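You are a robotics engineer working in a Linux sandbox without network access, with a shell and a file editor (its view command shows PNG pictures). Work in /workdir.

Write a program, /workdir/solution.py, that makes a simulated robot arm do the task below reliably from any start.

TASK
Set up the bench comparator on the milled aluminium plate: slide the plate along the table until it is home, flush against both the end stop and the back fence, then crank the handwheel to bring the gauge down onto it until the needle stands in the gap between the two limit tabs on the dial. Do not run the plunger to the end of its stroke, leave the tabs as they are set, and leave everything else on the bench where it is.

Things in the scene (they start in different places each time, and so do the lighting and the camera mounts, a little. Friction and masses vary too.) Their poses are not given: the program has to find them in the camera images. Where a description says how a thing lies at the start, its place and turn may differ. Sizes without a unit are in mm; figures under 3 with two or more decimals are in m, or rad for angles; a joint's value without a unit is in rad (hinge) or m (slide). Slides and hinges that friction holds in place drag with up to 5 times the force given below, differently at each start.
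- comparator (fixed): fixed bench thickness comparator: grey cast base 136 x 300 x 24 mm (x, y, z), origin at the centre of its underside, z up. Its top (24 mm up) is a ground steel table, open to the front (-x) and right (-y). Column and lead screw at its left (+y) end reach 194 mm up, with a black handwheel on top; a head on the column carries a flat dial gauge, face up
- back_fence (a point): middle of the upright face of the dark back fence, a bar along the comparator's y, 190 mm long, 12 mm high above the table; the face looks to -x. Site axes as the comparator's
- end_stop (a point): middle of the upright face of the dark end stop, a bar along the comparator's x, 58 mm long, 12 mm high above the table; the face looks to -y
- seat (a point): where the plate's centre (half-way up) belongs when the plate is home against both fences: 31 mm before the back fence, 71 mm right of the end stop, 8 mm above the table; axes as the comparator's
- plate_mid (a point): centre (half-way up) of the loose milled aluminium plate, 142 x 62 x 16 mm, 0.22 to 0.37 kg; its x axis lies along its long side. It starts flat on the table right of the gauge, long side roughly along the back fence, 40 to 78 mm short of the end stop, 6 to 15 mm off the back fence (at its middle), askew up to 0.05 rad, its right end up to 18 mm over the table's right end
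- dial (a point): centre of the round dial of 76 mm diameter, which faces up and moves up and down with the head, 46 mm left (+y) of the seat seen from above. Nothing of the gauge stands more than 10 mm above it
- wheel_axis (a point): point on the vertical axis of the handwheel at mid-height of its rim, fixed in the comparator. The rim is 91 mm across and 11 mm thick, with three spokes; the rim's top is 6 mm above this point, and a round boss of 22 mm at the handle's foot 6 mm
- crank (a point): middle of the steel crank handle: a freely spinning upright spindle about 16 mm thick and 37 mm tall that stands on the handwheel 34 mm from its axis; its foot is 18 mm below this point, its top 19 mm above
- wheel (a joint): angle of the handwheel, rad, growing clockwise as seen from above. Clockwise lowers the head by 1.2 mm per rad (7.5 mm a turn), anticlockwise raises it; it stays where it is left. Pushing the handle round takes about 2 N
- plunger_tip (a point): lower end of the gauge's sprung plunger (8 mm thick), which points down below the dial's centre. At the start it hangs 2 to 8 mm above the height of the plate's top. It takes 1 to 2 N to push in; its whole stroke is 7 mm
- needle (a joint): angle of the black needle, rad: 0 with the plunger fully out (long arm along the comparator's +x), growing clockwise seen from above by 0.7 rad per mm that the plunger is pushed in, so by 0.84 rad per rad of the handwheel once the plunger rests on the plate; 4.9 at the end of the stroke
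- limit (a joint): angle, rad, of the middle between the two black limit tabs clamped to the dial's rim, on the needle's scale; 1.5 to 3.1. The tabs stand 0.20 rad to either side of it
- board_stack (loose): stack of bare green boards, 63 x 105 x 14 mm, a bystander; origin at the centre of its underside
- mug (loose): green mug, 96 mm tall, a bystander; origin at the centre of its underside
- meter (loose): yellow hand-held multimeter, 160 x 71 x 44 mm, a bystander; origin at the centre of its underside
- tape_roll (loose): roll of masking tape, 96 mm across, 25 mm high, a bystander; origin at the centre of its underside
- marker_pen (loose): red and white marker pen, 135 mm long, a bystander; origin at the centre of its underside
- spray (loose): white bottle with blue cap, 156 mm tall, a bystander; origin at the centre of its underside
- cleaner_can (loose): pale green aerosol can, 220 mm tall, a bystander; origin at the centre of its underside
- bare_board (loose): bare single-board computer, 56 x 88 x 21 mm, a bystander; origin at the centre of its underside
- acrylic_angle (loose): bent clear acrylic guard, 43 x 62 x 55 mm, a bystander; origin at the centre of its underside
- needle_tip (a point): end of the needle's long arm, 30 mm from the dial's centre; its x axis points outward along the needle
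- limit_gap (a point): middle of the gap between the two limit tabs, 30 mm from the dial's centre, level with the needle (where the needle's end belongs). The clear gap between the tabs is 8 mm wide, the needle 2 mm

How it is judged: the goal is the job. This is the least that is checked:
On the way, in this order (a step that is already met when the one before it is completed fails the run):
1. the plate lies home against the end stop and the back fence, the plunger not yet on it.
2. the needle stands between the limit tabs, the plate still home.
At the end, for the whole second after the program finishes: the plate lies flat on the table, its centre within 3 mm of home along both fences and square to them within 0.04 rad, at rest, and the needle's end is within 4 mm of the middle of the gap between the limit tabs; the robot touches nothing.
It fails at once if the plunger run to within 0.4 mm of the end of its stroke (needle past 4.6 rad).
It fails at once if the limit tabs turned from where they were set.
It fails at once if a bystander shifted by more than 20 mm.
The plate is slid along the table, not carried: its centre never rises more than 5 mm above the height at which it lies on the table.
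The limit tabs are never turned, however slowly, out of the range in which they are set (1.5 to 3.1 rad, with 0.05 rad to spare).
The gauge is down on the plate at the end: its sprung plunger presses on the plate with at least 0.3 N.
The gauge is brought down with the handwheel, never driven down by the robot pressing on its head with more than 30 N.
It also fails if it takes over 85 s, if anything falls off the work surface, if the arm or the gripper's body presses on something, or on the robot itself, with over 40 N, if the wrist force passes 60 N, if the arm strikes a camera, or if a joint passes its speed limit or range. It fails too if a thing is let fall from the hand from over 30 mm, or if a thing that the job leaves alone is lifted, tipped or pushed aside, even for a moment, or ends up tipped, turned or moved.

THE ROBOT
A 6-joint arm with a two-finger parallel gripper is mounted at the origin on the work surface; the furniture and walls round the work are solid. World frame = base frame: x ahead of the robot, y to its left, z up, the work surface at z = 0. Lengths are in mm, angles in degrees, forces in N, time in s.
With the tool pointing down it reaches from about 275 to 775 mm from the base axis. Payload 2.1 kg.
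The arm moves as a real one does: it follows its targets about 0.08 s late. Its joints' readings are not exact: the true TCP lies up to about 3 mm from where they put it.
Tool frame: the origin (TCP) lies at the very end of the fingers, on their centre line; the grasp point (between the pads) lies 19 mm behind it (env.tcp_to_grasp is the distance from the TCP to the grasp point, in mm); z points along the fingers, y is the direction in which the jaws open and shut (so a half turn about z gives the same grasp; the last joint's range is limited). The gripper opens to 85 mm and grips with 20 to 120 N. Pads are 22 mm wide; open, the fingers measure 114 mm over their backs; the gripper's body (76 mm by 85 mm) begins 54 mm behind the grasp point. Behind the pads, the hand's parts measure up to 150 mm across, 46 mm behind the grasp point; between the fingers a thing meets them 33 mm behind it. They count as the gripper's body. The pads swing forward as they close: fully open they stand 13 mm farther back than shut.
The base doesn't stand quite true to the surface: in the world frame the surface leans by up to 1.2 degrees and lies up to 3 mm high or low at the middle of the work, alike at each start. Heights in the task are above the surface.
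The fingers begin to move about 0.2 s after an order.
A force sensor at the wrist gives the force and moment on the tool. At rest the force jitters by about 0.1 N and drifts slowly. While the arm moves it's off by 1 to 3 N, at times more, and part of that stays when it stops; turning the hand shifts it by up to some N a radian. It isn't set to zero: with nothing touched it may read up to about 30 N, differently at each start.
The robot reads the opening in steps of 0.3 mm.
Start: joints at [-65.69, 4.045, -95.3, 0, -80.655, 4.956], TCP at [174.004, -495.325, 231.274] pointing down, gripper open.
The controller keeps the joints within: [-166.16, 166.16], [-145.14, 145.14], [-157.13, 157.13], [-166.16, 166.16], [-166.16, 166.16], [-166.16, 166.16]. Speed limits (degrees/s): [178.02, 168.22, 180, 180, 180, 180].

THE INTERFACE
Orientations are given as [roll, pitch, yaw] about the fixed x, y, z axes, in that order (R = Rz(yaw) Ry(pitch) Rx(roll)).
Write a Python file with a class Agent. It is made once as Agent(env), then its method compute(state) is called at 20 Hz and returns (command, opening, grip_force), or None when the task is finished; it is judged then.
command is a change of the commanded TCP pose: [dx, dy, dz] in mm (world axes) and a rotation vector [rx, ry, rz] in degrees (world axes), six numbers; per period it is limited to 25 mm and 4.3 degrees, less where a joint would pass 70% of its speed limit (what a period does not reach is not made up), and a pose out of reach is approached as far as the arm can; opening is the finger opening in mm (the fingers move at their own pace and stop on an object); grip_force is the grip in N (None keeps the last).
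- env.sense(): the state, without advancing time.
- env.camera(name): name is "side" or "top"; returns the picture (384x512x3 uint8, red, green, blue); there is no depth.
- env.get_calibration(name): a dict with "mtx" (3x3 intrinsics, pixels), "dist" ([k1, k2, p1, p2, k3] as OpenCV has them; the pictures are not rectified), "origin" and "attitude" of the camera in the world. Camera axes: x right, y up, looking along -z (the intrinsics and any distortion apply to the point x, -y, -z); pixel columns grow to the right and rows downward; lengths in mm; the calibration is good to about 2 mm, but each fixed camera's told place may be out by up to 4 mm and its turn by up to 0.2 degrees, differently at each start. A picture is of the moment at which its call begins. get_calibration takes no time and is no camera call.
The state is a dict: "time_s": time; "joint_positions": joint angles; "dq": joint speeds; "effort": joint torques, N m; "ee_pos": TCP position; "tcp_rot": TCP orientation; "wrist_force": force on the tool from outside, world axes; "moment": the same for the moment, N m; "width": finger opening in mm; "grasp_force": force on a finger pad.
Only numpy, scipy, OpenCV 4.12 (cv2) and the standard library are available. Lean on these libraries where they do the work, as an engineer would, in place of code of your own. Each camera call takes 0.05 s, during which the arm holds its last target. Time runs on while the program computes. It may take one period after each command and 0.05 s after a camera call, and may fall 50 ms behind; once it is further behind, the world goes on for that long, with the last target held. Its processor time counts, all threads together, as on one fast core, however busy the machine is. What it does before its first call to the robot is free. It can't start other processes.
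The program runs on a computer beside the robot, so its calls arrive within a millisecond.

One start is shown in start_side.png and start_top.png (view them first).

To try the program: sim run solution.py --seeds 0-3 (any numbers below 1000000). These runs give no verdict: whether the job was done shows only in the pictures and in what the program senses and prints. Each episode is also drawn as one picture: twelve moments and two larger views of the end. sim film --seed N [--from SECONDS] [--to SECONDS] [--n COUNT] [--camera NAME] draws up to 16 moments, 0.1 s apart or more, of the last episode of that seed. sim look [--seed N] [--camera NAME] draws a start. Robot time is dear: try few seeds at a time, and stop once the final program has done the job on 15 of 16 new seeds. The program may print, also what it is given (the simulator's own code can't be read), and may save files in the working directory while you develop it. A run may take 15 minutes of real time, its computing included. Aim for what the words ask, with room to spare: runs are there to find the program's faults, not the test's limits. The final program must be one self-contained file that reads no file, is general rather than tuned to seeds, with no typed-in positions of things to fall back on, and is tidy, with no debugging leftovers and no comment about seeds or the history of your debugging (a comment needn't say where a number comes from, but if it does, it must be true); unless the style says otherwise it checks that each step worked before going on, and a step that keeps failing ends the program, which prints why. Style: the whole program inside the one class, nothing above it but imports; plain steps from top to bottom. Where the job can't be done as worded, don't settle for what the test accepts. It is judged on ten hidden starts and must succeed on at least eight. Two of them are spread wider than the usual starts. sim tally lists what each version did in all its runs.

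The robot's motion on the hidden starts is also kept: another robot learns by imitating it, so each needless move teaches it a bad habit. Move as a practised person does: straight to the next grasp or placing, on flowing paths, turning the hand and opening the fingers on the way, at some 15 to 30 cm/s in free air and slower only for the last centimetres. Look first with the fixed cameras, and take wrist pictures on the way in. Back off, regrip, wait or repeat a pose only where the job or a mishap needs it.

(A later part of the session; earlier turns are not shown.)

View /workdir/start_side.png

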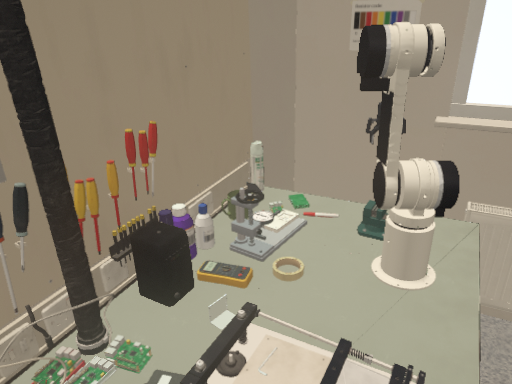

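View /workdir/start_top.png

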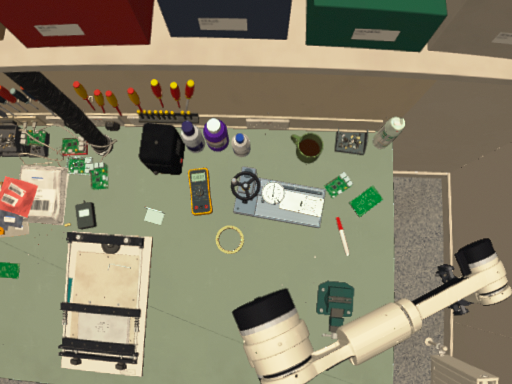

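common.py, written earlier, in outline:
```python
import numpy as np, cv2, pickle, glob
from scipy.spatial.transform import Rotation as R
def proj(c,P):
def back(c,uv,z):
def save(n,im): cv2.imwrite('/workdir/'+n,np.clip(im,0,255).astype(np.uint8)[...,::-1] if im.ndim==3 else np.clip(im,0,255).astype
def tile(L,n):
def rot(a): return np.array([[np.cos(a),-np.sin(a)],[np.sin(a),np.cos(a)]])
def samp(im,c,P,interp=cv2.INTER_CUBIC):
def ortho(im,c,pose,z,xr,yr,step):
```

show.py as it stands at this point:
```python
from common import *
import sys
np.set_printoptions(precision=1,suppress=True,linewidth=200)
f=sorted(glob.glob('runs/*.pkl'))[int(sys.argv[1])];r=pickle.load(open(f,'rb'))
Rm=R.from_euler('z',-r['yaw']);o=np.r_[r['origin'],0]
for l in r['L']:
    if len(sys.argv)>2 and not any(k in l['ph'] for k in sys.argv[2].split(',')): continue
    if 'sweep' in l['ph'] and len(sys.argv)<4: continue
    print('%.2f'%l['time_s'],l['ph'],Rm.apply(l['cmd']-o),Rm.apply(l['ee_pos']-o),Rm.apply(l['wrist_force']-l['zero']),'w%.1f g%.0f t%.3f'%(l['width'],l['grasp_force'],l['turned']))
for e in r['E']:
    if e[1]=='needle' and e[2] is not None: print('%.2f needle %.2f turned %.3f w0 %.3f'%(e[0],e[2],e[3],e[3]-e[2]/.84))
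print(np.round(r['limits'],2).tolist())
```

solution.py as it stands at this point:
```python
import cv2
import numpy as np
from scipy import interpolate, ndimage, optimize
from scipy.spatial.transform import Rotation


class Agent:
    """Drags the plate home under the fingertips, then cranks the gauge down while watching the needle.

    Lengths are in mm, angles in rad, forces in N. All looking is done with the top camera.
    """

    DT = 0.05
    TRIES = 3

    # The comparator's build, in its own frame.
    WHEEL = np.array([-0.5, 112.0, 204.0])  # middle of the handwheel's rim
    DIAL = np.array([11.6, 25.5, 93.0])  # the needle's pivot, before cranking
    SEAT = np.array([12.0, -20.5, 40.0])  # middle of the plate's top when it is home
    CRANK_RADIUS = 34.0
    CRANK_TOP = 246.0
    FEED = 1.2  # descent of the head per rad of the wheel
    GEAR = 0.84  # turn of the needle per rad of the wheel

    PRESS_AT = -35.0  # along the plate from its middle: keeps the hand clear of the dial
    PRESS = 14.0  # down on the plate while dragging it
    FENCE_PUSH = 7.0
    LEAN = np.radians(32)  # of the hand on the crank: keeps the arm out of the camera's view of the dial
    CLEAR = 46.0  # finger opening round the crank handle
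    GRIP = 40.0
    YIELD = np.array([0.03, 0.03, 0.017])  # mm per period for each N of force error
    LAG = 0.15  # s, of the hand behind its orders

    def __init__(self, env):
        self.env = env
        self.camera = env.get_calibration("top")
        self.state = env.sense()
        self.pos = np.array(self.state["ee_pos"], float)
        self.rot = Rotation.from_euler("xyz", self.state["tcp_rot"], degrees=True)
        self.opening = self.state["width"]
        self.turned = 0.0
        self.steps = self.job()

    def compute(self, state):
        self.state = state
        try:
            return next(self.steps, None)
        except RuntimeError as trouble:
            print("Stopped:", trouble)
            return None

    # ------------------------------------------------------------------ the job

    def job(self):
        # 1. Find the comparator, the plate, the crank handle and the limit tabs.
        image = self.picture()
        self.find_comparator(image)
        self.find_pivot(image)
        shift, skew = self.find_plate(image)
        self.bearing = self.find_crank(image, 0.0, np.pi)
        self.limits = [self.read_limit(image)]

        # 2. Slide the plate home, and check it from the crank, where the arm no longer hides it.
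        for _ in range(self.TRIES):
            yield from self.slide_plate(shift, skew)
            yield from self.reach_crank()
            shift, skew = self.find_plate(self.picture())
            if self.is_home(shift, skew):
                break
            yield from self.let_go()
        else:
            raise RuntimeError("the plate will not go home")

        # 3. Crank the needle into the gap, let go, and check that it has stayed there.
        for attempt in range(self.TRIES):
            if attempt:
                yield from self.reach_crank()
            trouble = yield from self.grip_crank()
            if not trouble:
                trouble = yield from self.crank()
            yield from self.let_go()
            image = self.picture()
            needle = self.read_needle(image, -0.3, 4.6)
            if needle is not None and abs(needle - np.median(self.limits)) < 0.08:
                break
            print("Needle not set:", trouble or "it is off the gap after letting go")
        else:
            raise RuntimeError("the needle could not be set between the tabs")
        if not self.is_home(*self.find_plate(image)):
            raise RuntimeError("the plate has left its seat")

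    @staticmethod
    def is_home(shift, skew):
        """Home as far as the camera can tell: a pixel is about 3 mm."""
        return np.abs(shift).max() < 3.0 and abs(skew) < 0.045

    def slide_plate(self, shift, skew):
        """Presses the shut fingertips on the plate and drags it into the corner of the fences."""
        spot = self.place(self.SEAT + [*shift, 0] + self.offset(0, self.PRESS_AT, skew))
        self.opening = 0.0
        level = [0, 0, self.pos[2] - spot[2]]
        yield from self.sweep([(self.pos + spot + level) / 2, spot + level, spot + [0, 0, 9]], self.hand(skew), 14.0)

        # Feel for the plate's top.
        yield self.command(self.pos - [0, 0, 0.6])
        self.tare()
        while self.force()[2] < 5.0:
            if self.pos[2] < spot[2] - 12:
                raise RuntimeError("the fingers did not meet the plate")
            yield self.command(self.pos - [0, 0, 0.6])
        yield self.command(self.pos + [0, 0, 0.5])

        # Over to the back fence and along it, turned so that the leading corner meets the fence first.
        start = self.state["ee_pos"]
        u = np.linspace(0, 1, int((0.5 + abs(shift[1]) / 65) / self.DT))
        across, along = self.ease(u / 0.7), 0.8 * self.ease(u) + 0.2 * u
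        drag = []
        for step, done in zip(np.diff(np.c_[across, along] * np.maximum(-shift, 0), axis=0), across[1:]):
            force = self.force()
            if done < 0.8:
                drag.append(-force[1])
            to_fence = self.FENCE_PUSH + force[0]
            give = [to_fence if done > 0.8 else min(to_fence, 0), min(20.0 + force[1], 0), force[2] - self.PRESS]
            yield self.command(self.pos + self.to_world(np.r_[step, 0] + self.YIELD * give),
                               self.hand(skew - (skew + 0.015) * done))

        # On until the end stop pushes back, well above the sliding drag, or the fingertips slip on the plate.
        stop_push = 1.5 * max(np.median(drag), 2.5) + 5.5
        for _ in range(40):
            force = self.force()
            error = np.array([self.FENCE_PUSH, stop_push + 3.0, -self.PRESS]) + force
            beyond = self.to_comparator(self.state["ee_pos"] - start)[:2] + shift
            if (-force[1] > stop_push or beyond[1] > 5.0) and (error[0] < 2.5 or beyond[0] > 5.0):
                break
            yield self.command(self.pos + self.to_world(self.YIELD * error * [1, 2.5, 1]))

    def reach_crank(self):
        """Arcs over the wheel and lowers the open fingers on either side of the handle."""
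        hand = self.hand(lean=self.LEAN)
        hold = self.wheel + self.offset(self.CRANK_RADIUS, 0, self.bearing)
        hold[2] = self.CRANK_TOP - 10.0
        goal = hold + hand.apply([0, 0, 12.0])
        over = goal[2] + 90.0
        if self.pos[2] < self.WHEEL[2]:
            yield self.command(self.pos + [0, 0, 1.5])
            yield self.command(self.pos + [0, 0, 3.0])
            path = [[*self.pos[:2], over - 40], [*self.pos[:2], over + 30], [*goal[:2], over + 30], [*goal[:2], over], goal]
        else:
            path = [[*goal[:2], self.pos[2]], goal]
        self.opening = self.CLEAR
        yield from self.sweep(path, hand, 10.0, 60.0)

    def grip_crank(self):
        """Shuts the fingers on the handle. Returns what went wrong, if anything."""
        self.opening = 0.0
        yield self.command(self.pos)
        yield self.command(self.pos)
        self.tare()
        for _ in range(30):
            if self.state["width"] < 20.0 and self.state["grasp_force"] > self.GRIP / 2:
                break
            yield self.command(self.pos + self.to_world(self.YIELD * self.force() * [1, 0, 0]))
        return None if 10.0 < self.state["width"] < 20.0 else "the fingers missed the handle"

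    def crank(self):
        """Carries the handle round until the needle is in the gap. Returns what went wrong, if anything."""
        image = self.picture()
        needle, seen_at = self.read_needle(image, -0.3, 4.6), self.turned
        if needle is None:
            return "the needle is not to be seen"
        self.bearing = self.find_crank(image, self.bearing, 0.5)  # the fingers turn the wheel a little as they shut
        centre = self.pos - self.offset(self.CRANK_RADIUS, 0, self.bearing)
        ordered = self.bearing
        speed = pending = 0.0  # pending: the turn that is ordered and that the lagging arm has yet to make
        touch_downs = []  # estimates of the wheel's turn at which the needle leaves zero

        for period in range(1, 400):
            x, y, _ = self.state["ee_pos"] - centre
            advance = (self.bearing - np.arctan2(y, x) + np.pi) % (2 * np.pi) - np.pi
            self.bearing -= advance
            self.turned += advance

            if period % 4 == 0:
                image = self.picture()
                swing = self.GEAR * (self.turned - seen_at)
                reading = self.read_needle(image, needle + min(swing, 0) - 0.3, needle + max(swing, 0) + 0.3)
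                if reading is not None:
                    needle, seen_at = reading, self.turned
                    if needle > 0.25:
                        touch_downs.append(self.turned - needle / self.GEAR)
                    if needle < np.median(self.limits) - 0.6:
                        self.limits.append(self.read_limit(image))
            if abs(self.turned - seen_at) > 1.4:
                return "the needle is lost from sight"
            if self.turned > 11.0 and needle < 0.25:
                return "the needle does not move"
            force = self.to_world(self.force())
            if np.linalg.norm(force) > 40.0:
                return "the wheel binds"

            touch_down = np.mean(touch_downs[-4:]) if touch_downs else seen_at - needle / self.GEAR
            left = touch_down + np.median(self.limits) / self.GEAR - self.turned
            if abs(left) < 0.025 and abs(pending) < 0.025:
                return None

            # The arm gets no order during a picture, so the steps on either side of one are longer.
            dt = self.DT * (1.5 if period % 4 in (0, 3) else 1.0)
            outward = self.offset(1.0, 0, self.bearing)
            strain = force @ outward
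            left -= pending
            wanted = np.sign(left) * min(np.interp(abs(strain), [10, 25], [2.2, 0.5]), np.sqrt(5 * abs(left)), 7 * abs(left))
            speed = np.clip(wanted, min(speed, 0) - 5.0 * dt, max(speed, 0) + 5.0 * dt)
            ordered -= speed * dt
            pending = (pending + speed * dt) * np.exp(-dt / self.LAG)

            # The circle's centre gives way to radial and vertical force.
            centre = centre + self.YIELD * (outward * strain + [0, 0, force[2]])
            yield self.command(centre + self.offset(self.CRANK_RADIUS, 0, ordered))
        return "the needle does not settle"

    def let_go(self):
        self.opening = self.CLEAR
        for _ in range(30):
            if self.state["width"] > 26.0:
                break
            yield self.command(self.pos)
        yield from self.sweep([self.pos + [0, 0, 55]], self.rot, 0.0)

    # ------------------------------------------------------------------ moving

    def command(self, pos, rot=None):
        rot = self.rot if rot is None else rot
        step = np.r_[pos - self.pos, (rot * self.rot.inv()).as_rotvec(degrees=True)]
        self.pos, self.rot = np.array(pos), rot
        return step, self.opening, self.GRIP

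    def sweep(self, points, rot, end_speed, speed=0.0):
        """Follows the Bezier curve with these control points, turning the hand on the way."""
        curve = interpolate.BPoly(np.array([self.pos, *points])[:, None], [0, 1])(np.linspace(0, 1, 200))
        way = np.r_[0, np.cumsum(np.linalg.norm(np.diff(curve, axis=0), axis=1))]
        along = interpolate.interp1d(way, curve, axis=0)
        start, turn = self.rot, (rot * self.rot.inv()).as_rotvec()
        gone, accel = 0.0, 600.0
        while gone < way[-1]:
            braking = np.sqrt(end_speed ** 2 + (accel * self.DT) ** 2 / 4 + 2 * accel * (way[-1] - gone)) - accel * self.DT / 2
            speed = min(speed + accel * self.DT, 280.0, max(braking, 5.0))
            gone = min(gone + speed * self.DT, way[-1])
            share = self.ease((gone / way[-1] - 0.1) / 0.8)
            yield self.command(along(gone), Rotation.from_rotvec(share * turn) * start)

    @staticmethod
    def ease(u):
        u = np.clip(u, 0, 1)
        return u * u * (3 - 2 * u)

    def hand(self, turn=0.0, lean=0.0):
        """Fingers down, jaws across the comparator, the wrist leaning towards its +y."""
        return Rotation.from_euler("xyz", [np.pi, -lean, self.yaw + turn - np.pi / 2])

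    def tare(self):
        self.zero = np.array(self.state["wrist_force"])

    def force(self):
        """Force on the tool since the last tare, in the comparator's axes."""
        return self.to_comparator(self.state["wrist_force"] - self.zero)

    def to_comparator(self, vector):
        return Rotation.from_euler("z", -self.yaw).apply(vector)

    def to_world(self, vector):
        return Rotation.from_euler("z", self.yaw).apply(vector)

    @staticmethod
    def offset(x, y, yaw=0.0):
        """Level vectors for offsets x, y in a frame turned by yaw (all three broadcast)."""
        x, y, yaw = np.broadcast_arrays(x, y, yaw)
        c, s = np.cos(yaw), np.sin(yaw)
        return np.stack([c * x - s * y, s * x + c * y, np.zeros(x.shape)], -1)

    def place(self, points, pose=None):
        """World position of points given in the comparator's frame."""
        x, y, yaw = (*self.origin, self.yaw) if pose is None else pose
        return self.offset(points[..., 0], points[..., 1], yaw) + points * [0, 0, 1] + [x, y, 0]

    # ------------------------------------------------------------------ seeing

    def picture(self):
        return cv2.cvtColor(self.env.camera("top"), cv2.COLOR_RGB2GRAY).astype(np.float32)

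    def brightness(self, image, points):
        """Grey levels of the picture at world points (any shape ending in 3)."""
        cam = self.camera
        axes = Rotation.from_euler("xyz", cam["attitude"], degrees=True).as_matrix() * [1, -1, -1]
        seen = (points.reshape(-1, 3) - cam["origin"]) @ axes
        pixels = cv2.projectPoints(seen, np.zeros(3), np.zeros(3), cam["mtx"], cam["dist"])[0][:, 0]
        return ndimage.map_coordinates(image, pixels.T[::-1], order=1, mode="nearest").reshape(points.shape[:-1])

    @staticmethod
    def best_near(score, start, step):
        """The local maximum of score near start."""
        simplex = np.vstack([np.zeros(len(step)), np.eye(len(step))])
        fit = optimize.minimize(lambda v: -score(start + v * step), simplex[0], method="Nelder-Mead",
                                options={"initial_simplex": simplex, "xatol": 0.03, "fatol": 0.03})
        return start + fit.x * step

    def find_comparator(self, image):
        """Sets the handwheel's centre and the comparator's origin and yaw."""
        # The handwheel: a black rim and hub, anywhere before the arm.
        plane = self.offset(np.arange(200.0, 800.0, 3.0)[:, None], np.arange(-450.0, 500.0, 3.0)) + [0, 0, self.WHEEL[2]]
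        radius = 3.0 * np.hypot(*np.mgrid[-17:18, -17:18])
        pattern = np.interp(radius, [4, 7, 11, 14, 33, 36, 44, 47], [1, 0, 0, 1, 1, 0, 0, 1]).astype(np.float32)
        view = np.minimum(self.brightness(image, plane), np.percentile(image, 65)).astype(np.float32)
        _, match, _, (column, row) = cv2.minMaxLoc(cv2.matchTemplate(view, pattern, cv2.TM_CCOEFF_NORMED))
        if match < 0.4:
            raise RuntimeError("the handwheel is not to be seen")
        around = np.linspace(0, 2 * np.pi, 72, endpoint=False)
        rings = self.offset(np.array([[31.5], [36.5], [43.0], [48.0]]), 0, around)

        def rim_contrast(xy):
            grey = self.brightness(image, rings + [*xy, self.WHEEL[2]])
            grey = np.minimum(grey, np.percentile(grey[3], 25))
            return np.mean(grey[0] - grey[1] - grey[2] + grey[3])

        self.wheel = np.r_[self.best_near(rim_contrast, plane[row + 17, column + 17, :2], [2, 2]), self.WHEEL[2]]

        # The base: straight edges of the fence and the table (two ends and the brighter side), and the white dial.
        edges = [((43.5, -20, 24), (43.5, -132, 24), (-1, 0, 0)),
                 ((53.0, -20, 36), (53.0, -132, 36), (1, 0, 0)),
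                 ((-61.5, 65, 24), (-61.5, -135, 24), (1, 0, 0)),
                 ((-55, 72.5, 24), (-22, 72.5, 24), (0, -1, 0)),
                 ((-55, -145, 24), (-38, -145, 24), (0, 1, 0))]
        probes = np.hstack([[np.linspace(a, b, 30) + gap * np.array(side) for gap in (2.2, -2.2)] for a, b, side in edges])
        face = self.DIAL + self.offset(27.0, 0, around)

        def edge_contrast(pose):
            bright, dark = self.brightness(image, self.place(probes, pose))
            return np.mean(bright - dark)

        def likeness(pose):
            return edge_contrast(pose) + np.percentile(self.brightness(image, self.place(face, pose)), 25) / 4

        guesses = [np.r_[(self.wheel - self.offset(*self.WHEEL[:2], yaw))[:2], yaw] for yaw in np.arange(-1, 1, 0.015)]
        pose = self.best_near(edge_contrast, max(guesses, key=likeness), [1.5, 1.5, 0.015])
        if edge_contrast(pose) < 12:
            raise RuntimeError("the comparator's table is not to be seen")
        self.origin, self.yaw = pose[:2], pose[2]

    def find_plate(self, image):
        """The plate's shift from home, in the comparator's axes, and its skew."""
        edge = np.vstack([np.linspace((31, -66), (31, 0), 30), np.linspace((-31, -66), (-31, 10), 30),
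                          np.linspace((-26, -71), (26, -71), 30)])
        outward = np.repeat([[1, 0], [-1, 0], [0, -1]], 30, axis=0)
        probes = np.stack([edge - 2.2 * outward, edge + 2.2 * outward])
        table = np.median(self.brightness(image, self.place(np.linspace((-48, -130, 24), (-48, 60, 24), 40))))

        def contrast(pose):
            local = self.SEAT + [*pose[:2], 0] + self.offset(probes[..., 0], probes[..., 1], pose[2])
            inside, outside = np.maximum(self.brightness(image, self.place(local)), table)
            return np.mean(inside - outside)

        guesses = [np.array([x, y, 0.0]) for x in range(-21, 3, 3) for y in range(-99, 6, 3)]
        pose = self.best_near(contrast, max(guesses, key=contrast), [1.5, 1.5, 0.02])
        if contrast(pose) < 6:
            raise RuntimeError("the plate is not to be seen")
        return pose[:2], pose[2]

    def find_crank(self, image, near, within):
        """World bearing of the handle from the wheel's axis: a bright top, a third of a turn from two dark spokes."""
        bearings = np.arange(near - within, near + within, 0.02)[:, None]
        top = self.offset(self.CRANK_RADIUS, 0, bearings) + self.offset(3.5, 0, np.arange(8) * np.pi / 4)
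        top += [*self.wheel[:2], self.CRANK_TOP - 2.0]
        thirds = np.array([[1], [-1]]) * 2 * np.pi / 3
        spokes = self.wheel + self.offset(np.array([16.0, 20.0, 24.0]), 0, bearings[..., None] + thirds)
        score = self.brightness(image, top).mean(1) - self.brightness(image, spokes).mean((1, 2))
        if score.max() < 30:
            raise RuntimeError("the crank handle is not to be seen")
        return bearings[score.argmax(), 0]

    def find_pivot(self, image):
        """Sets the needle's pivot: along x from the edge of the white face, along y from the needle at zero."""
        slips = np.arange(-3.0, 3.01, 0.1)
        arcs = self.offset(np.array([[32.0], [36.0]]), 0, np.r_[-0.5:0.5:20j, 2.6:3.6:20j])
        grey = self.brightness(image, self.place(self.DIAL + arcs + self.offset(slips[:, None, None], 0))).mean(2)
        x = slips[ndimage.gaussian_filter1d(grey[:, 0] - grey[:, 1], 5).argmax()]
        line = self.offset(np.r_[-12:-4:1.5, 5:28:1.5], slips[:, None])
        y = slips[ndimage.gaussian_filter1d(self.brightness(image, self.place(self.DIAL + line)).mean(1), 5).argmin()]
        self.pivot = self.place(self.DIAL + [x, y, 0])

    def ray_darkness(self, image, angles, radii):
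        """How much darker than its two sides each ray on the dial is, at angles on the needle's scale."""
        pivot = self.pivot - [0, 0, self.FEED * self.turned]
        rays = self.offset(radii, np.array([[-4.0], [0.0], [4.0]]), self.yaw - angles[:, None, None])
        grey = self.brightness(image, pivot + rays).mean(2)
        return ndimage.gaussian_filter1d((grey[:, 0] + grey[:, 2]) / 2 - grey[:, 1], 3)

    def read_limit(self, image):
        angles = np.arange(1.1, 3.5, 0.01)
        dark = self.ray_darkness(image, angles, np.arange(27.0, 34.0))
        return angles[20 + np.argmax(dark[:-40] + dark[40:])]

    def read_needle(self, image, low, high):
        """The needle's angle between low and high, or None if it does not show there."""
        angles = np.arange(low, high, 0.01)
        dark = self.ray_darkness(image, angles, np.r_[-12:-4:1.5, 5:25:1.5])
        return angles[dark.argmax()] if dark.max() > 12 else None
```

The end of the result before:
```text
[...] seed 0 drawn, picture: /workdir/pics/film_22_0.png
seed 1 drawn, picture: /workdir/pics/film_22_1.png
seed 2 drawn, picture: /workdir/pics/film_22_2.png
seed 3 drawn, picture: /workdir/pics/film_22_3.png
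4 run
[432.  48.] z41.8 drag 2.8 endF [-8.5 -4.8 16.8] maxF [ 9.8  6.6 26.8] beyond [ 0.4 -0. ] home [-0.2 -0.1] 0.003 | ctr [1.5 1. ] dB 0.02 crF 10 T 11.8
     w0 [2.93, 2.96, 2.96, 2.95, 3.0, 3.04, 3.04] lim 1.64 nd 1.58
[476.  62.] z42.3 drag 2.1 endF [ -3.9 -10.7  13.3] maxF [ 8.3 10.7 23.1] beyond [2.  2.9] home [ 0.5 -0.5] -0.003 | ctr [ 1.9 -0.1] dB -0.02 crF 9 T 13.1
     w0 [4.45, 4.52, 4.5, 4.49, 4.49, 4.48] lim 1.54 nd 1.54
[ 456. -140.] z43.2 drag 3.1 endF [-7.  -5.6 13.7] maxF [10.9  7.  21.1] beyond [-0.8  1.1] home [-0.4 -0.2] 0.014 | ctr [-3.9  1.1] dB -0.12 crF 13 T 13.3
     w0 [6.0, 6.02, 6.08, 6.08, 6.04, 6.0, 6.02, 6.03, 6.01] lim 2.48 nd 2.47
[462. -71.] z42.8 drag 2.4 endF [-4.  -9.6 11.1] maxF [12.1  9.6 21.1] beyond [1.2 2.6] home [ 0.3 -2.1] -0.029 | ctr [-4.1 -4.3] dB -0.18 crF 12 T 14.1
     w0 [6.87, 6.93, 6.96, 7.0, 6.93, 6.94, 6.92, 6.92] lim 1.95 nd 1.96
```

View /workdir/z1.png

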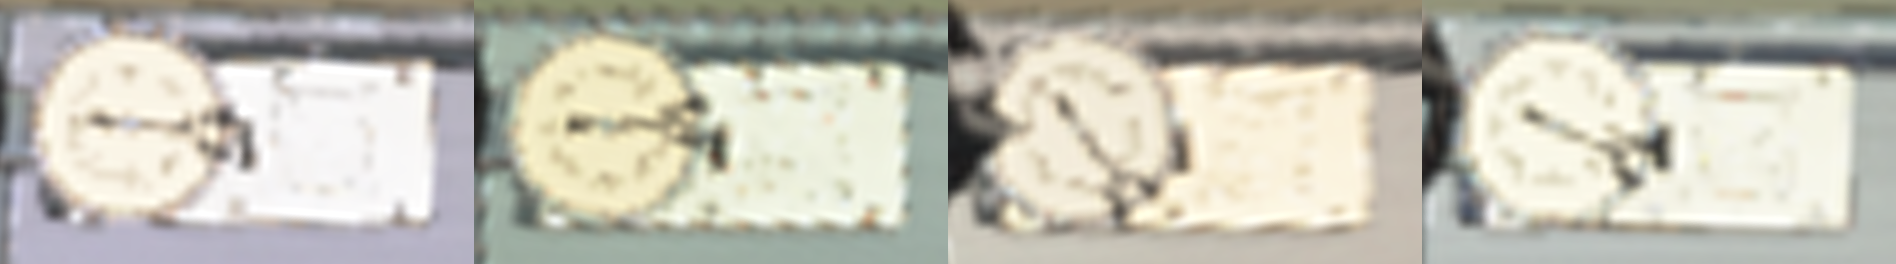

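```bash
cd /workdir; cat > t3.py <<'E'
from common import *
import solution
from scipy import ndimage
np.set_printoptions(precision=3,suppress=True,linewidth=200)
Rs=[pickle.load(open(f,'rb')) for f in sorted(glob.glob('runs/*.pkl'))[1:]]
mc=ndimage.map_coordinates
for sig,order in ((0,1),(.5,1),(.7,1),(0,3),(.5,3),(.7,3)):
    def pre(im):
        g=cv2.cvtColor(im,cv2.COLOR_RGB2GRAY).astype(np.float32)
        if sig: g=cv2.GaussianBlur(g,(0,0),sig)
        return ndimage.spline_filter(g,3) if order==3 else g
    ndimage.map_coordinates=lambda im,c,order=1,mode=None,prefilter=False,o=order: mc(im,c,order=o,mode='mirror',prefilter=False)
    print(sig,order)
    for r in Rs:
        a=solution.Agent.__new__(solution.Agent);a.camera=r['cam'];a.turned=0
        im=pre(r['I'][0][2]);a.find_comparator(im);a.find_pivot(im);z=a.read_needle(im,-.3,.3);lim=a.read_limit(im)
        pl=a.find_plate(pre(r['I'][-1][2]));w=[];dk=[]
        for t,tn,im in r['I'][2:]:
            a.turned=tn;im=pre(im);n=a.read_needle(im,-.3,4)
            dk.append(a.ray_darkness(im,np.arange(-.3,4,.01),np.r_[-12:-4:1.5,5:25:1.5]).max())
            if n and n>.25:w.append(tn-n/.84)
        print('  ',pl[0],'%.3f'%pl[1],'z',round(z,2),'lim %.2f'%lim,'w0 %.3f sd %.3f'%(np.mean(w),np.std(w)),'final err %.3f'%((tn-np.mean(w))*.84-lim),'dark %.0f'%min(dk))
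E
python3 t3.py; python3 show.py -4 slide | sed -n '10,70p'
```

```text
0 1
   [-0.241 -0.109] 0.003 z -0.01 lim 1.64 w0 2.983 sd 0.042 final err -0.012 dark 36
   [ 0.455 -0.48 ] -0.003 z 0.0 lim 1.54 w0 4.487 sd 0.022 final err -0.005 dark 50
   [-0.431 -0.192] 0.014 z -0.04 lim 2.48 w0 6.030 sd 0.029 final err -0.023 dark 35
   [ 0.289 -2.081] -0.029 z 0.01 lim 1.96 w0 6.935 sd 0.034 final err -0.010 dark 40
0.5 1
   [-0.173  0.086] -0.000 z -0.01 lim 1.65 w0 2.971 sd 0.042 final err -0.012 dark 29
   [ 0.297 -0.377] -0.006 z 0.0 lim 1.54 w0 4.481 sd 0.022 final err -0.000 dark 38
   [-0.446 -0.278] 0.011 z -0.04 lim 2.49 w0 6.018 sd 0.023 final err -0.023 dark 28
   [ 0.445 -1.972] -0.030 z 0.01 lim 1.97 w0 6.930 sd 0.033 final err -0.015 dark 30
0.7 1
   [-0.297  0.338] -0.003 z 0.0 lim 1.66 w0 2.958 sd 0.036 final err -0.010 dark 20
   [ 0.141 -0.402] -0.009 z 0.0 lim 1.56 w0 4.471 sd 0.021 final err -0.012 dark 25
   [-0.475 -0.176] 0.008 z -0.03 lim 2.49 w0 6.002 sd 0.019 final err -0.009 dark 21
   [ 1.241 -1.801] -0.064 z 0.01 lim 1.98 w0 6.916 sd 0.029 final err -0.014 dark 20
0 3
   [ 0.286 -0.162] -0.009 z -0.01 lim 1.64 w0 2.976 sd 0.035 final err -0.006 dark 44
   [ 0.348 -0.341] -0.002 z -0.01 lim 1.53 w0 4.497 sd 0.020 final err -0.004 dark 60
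   [-0.337 -0.327] 0.008 z -0.01 lim 2.47 w0 6.042 sd 0.031 final err -0.023 dark 36
   [ 1.027 -1.945] -0.033 z 0.01 lim 1.95 w0 6.953 sd 0.038 final err -0.015 dark 43
0.5 3
   [0.135 0.012] -0.006 z 0.0 lim 1.64 w0 2.966 sd 0.037 final err 0.003 dark 35
   [ 0.34 -0.33] -0.005 z -0.01 lim 1.54 w0 4.491 sd 0.022 final err -0.009 dark 46
   [-0.372 -0.221] 0.009 z -0.01 lim 2.48 w0 6.032 sd 0.029 final err -0.025 dark 31
   [ 1.296 -1.839] -0.041 z 0.01 lim 1.96 w0 6.941 sd 0.031 final err -0.015 dark 35
0.7 3
   [-0.117  0.224] -0.007 z 0.0 lim 1.66 w0 2.951 sd 0.036 final err -0.005 dark 24
   [ 0.15  -0.412] -0.004 z -0.01 lim 1.55 w0 4.479 sd 0.021 final err -0.009 dark 30
   [-0.301 -0.141] 0.006 z -0.01 lim 2.48 w0 6.015 sd 0.019 final err -0.010 dark 24
   [ 1.752 -1.505] -0.058 z 0.0 lim 1.97 w0 6.919 sd 0.025 final err -0.006 dark 24
3.21 slide_plate [   4.3 -103.9   43. ] [   4.5 -104.    45.2] [-0.2 -0.3  0.3] w0.0 g0 t0.000
3.26 slide_plate [   4.3 -103.9   42.4] [   4.5 -104.1   44.5] [ 0.1 -0.1  0.5] w0.0 g0 t0.000
3.31 slide_plate [   4.3 -103.9   41.8] [   4.5 -104.1   43.8] [ 0.  -0.3  0.6] w0.0 g0 t0.000
3.36 slide_plate [   4.3 -103.9   41.2] [   4.4 -104.1   43.2] [-0.2 -0.5  0.2] w0.0 g0 t0.000
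3.41 slide_plate [   4.3 -103.9   40.6] [   4.4 -104.1   42.6] [-0.2 -0.1  0.4] w0.0 g0 t0.000
3.46 slide_plate [   4.3 -103.9   40. ] [   4.4 -104.1   41.9] [-0.4  0.1  1.5] w0.0 g1 t0.000
3.51 slide_plate [   4.3 -103.9   40.5] [   4.5 -104.1   41.8] [-4.2  4.1 26.8] w0.0 g13 t0.000
3.56 slide_plate [   4.4 -103.3   40.7] [   4.6 -104.2   41.8] [-4.7  3.3 25.9] w0.0 g13 t0.000
3.61 slide_plate [   4.7 -102.2   40.9] [   4.6 -104.2   41.8] [-4.7  3.2 24.7] w0.0 g12 t0.000
3.66 slide_plate [   5.  -100.8   41.1] [   4.6 -104.2   41.8] [-5.1  1.1 24.1] w0.0 g12 t0.000
3.71 slide_plate [  5.5 -99.1  41.1] [   4.8 -104.    41.9] [-2.  -3.5 17. ] w0.0 g8 t0.000
3.76 slide_plate [  6.1 -97.1  41.1] [   5.  -103.1   41.9] [-0.9 -2.8 13.4] w0.0 g6 t0.000
3.81 slide_plate [  6.8 -94.8  41. ] [   5.3 -101.7   41.9] [ 0.  -1.8  9. ] w0.0 g4 t0.000
3.86 slide_plate [  7.5 -92.4  40.9] [  5.8 -99.8  41.9] [-1.1 -1.8  9.2] w0.0 g5 t0.000
3.91 slide_plate [  8.2 -89.7  40.9] [  6.4 -97.6  41.9] [-0.6 -1.8 10.5] w0.0 g5 t0.000
3.96 slide_plate [  9.  -87.   40.8] [  7.1 -95.2  41.9] [-0.9 -2.9 11.6] w0.0 g5 t0.000
4.01 slide_plate [  9.7 -84.1  40.8] [  7.9 -92.7  41.8] [-0.6 -3.2 12.2] w0.0 g6 t0.000
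4.06 slide_plate [ 10.3 -81.2  40.8] [  8.7 -90.   41.8] [-0.6 -3.8 12.7] w0.0 g6 t0.000
4.11 slide_plate [ 11.1 -78.2  40.8] [  9.5 -87.1  41.8] [-0.5 -2.8 12.6] w0.0 g6 t0.000
4.16 slide_plate [ 11.8 -75.3  40.7] [ 10.2 -84.2  41.8] [-0.  -2.8 12. ] w0.0 g6 t0.000
4.21 slide_plate [ 12.5 -72.4  40.7] [ 10.9 -81.2  41.8] [ 0.5 -2.5 12. ] w0.0 g6 t0.000
4.26 slide_plate [ 12.9 -69.7  40.7] [ 11.7 -78.3  41.8] [-0.3 -3.2 12.5] w0.0 g6 t0.000
4.31 slide_plate [ 13.2 -67.   40.7] [ 12.3 -75.4  41.8] [-2.8 -3.4 15.9] w0.0 g8 t0.000
4.36 slide_plate [ 13.2 -64.6  40.8] [ 12.5 -72.8  41.7] [-7.  -6.6 19.6] w0.0 g10 t0.000
4.41 slide_plate [ 13.1 -62.3  40.9] [ 12.5 -70.2  41.7] [-8.2 -5.7 20.2] w0.0 g10 t0.000
4.46 slide_plate [ 13.  -60.3  41. ] [ 12.5 -67.7  41.7] [-9.8 -5.8 20.2] w0.0 g10 t0.000
4.51 slide_plate [ 13.  -58.6  41.1] [ 12.6 -65.3  41.7] [-9.5 -5.5 18.5] w0.0 g9 t0.000
4.56 slide_plate [ 12.9 -57.2  41.1] [ 12.6 -63.2  41.7] [-8.4 -4.9 17. ] w0.0 g8 t0.000
4.61 slide_plate [ 13.  -56.1  41.1] [ 12.6 -61.2  41.7] [-5.  -3.6 12.6] w0.0 g6 t0.000
4.66 slide_plate [ 13.1 -55.5  41.1] [ 12.6 -59.6  41.7] [-4.6 -3.3 11.9] w0.0 g6 t0.000
4.71 slide_plate [ 13.1 -54.8  41. ] [ 12.6 -58.3  41.7] [-4.5 -3.3 11.6] w0.0 g6 t0.000
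4.76 slide_plate [ 13.1 -54.2  41. ] [ 12.6 -57.4  41.7] [-6.3 -3.8 12.6] w0.0 g6 t0.000
4.81 slide_plate [ 13.1 -53.6  41. ] [ 12.6 -56.8  41.6] [-7.6 -4.4 13.5] w0.0 g7 t0.000
4.86 slide_plate [ 13.1 -53.   41. ] [ 12.7 -56.3  41.7] [-8.1 -4.7 15.6] w0.0 g8 t0.000
4.91 slide_plate [ 13.1 -52.5  41.1] [ 12.7 -55.7  41.7] [-8.5 -4.8 16.8] w0.0 g8 t0.000
7.46 needle -0.01 turned 0.000 w0 0.012
7.66 needle -0.01 turned -0.001 w0 0.012
7.91 needle -0.01 turned 0.296 w0 0.309
8.16 needle -0.01 turned 0.847 w0 0.860
8.41 needle -0.01 turned 1.387 w0 1.400
8.66 needle -0.01 turned 1.919 w0 1.932
8.91 needle -0.02 turned 2.476 w0 2.501
9.16 needle 0.15 turned 3.020 w0 2.843
9.41 needle 0.56 turned 3.591 w0 2.925
9.66 needle 0.98 turned 4.129 w0 2.963
9.91 needle 1.31 turned 4.517 w0 2.959
10.16 needle 1.53 turned 4.769 w0 2.949
10.41 needle 1.56 turned 4.854 w0 2.998
10.66 needle 1.56 turned 4.898 w0 3.042
11.76 needle 1.58 turned 4.922 w0 3.041
[1.64, 1.64, 1.64, 1.65, 1.65, 1.64, 1.64, 1.64, 1.63, 1.64]
```

```bash
cd /workdir; python3 - <<'E'
s=open('solution.py').read()
def r(a,b):
    global s
    assert a in s,a
    s=s.replace(a,b)
r('''        spot = self.place(self.SEAT + [*shift, 0] + self.offset(0, self.PRESS_AT, skew))
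''','''        seated = self.SEAT + [0, self.PRESS_AT, 0]
        spot = self.SEAT + [*shift, 0] + self.offset(0, self.PRESS_AT, skew)
        travel = np.maximum(seated - spot, 0)[:2]
        spot = self.place(spot)
''')
r("abs(shift[1]) / 65","travel[1] / 65")
r("np.c_[across, along] * np.maximum(-shift, 0)","np.c_[across, along] * travel")
r("- start)[:2] + shift","- start)[:2] - travel")
r('''            yield self.command(self.pos + [0, 0, 1.5])
            yield self.command(self.pos + [0, 0, 3.0])
''','')
r("self.sweep(path, hand, 10.0, 60.0)","self.sweep(path, hand, 10.0)")
r("end_speed, speed=0.0):","end_speed):")
r("gone, accel = 0.0, 600.0","gone, speed, accel = 0.0, 0.0, 600.0")
r("self.sweep([self.pos + [0, 0, 55]], self.rot, 0.0)","self.sweep([self.pos - self.rot.apply([0, 0, 60.0])], self.rot, 0.0)")
r('''                    needle, seen_at = reading, self.turned
                    if needle > 0.25:
                        touch_downs.append(self.turned - needle / self.GEAR)
''','''                    if reading > 0.25 and (abs(swing) > 0.1 or not touch_downs):
                        touch_downs.append(self.turned - reading / self.GEAR)
                    needle, seen_at = reading, self.turned
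''')
r("touch_downs[-4:]","touch_downs[-5:]")
r("np.median(self.limits)) < 0.08","np.median(self.limits)) < 0.1")
open('solution.py','w').write(s)
E
cat solution.py > exp2.py; cat >> exp2.py <<'E'

    def job(self):
        import pickle
        im=self.picture();self.find_comparator(im);shift,skew=self.find_plate(im)
        yield from self.slide_plate(shift,skew)
        away=self.place(np.array([-100,250,330.]));I=[]
        def look():
            yield from self.sweep([self.pos+[0,0,330],away+[0,-200,50],away],self.hand(),0)
            for k in range(6): yield self.command(self.pos)
            I.append(np.mean([self.picture() for k in range(4)],0));print(self.find_plate(I[-1]))
        yield from look()
        self.opening=0
        for k,(p,d) in enumerate((((-37,-42,32),(1,0,0)),((12,-112,32),(0,1,0)))):
            p=self.place(np.array(p,float));d=self.to_world(np.array(d,float))
            yield from self.sweep([self.pos+[0,0,40],p+[0,0,330 if k==0 else 60],p+[0,0,60],p],self.hand(),10)
            for k in range(4): yield self.command(self.pos)
            self.tare()
            for k in range(60):
                if -(self.state['wrist_force']-self.zero)@d>15:break
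                yield self.command(self.pos+.4*d)
            print('pushed',k,self.force().round(1))
            yield from self.sweep([self.pos-8*d,self.pos-8*d+[0,0,40]],self.hand(),0)
        yield from look()
        pickle.dump(I,open('cmp.pkl','wb'))
E
sim run exp2.py --seeds 2; python3 -c "
from common import *
I=pickle.load(open('cmp.pkl','rb'));c=(slice(160,222),slice(255,335))
print(abs(I[1]-I[0])[c].max())
save('z1.png',np.hstack([cv2.resize(x[c],None,fx=8,fy=8,interpolation=0) for x in (I[0],I[1],128+4*(I[1]-I[0]))]))"
cat > clear.py <<'E'
from common import *
import sys
g=lambda a,b,c:np.stack(np.meshgrid(np.linspace(*a,7),np.linspace(*b,13),np.linspace(*c,9)),-1).reshape(-1,3)
def cyl(P,c,r,z0,z1):
    a=np.hypot(*(P[:,:2]-c).T)-r;b=np.maximum(z0-P[:,2],P[:,2]-z1)
    return np.where((a<0)&(b<0),np.maximum(a,b),np.hypot(np.maximum(a,0),np.maximum(b,0))).min()
for f in sorted(glob.glob('runs/*.pkl'))[-int(sys.argv[1]):]:
    r=pickle.load(open(f,'rb'));Rm=R.from_euler('z',-r['yaw']);o=np.r_[r['origin'],0]
    b=[e[2] for e in r['E'] if e[1]=='crank'][0]-r['yaw'];m={};v=[]
    for l,l2 in zip(r['L'],r['L'][1:]):
        w=l['width']/2
        fing=np.vstack([g((-11,11),(s*w,s*(w+14)),(-38,0)) for s in(1,-1)])
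        body=np.vstack([g((-20,20),(-w-33,w+33),(-75,-52)),g((-38,38),(-43,43),(-330,-73)),g((-14,14),(-68,68),(-115,-75))])
        T=lambda P:Rm.apply(R.from_euler('xyz',l['tcp_rot'],degrees=True).apply(P)+l['ee_pos']-o)
        for pn,P in(('fing',T(fing)),('body',T(body))):
            d={'dial':cyl(P,[11.6,25.5],41,65,106),'wheel':cyl(P,[-.5,112],46,190,210)}
            if l['ph'].startswith(('slide','reach')):d['handle']=cyl(P,np.array([-.5,112])+34*np.array([np.cos(b),np.sin(b)]),8,205,246)
            for k in d:m[pn+'-'+k]=min(m.get(pn+'-'+k,999),round(d[k]))
        v.append(np.linalg.norm(l2['ee_pos']-l['ee_pos'])/(l2['time_s']-l['time_s']))
    print(m,'vmax %.0f'%max(v))
E
python3 clear.py 4
```

View /workdir/z1.png

```text
seed 2: ran (18.84 s, 0.09 s of it while the program computed)
  peaks (forces smoothed over 0.04 s; joint_speed as a share of its limit): {'wrist_N': 22.03, 'joint_speed': 0.28}
  printed:
    (array([ 0.40413159, -2.00147704]), np.float64(-0.031205658311506786))
    pushed 11 [-15.2   0.4  14. ]
    pushed 24 [ -1.5 -16.3  -1.3]
    (array([ 0.29039818, -2.09216279]), np.float64(-0.02932091078450215))
seed 2 drawn, picture: /workdir/pics/film_23_2.png
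1 run
49.75
{'fing-dial': 27, 'fing-wheel': 10, 'fing-handle': 13, 'body-dial': 9, 'body-wheel': 50, 'body-handle': 32} vmax 288
{'fing-dial': 23, 'fing-wheel': 10, 'fing-handle': 15, 'body-dial': 9, 'body-wheel': 50, 'body-handle': 32} vmax 289
{'fing-dial': 25, 'fing-wheel': 11, 'fing-handle': 15, 'body-dial': 10, 'body-wheel': 50, 'body-handle': 32} vmax 287
{'fing-dial': 24, 'fing-wheel': 11, 'fing-handle': 15, 'body-dial': 9, 'body-wheel': 50, 'body-handle': 31} vmax 287
```

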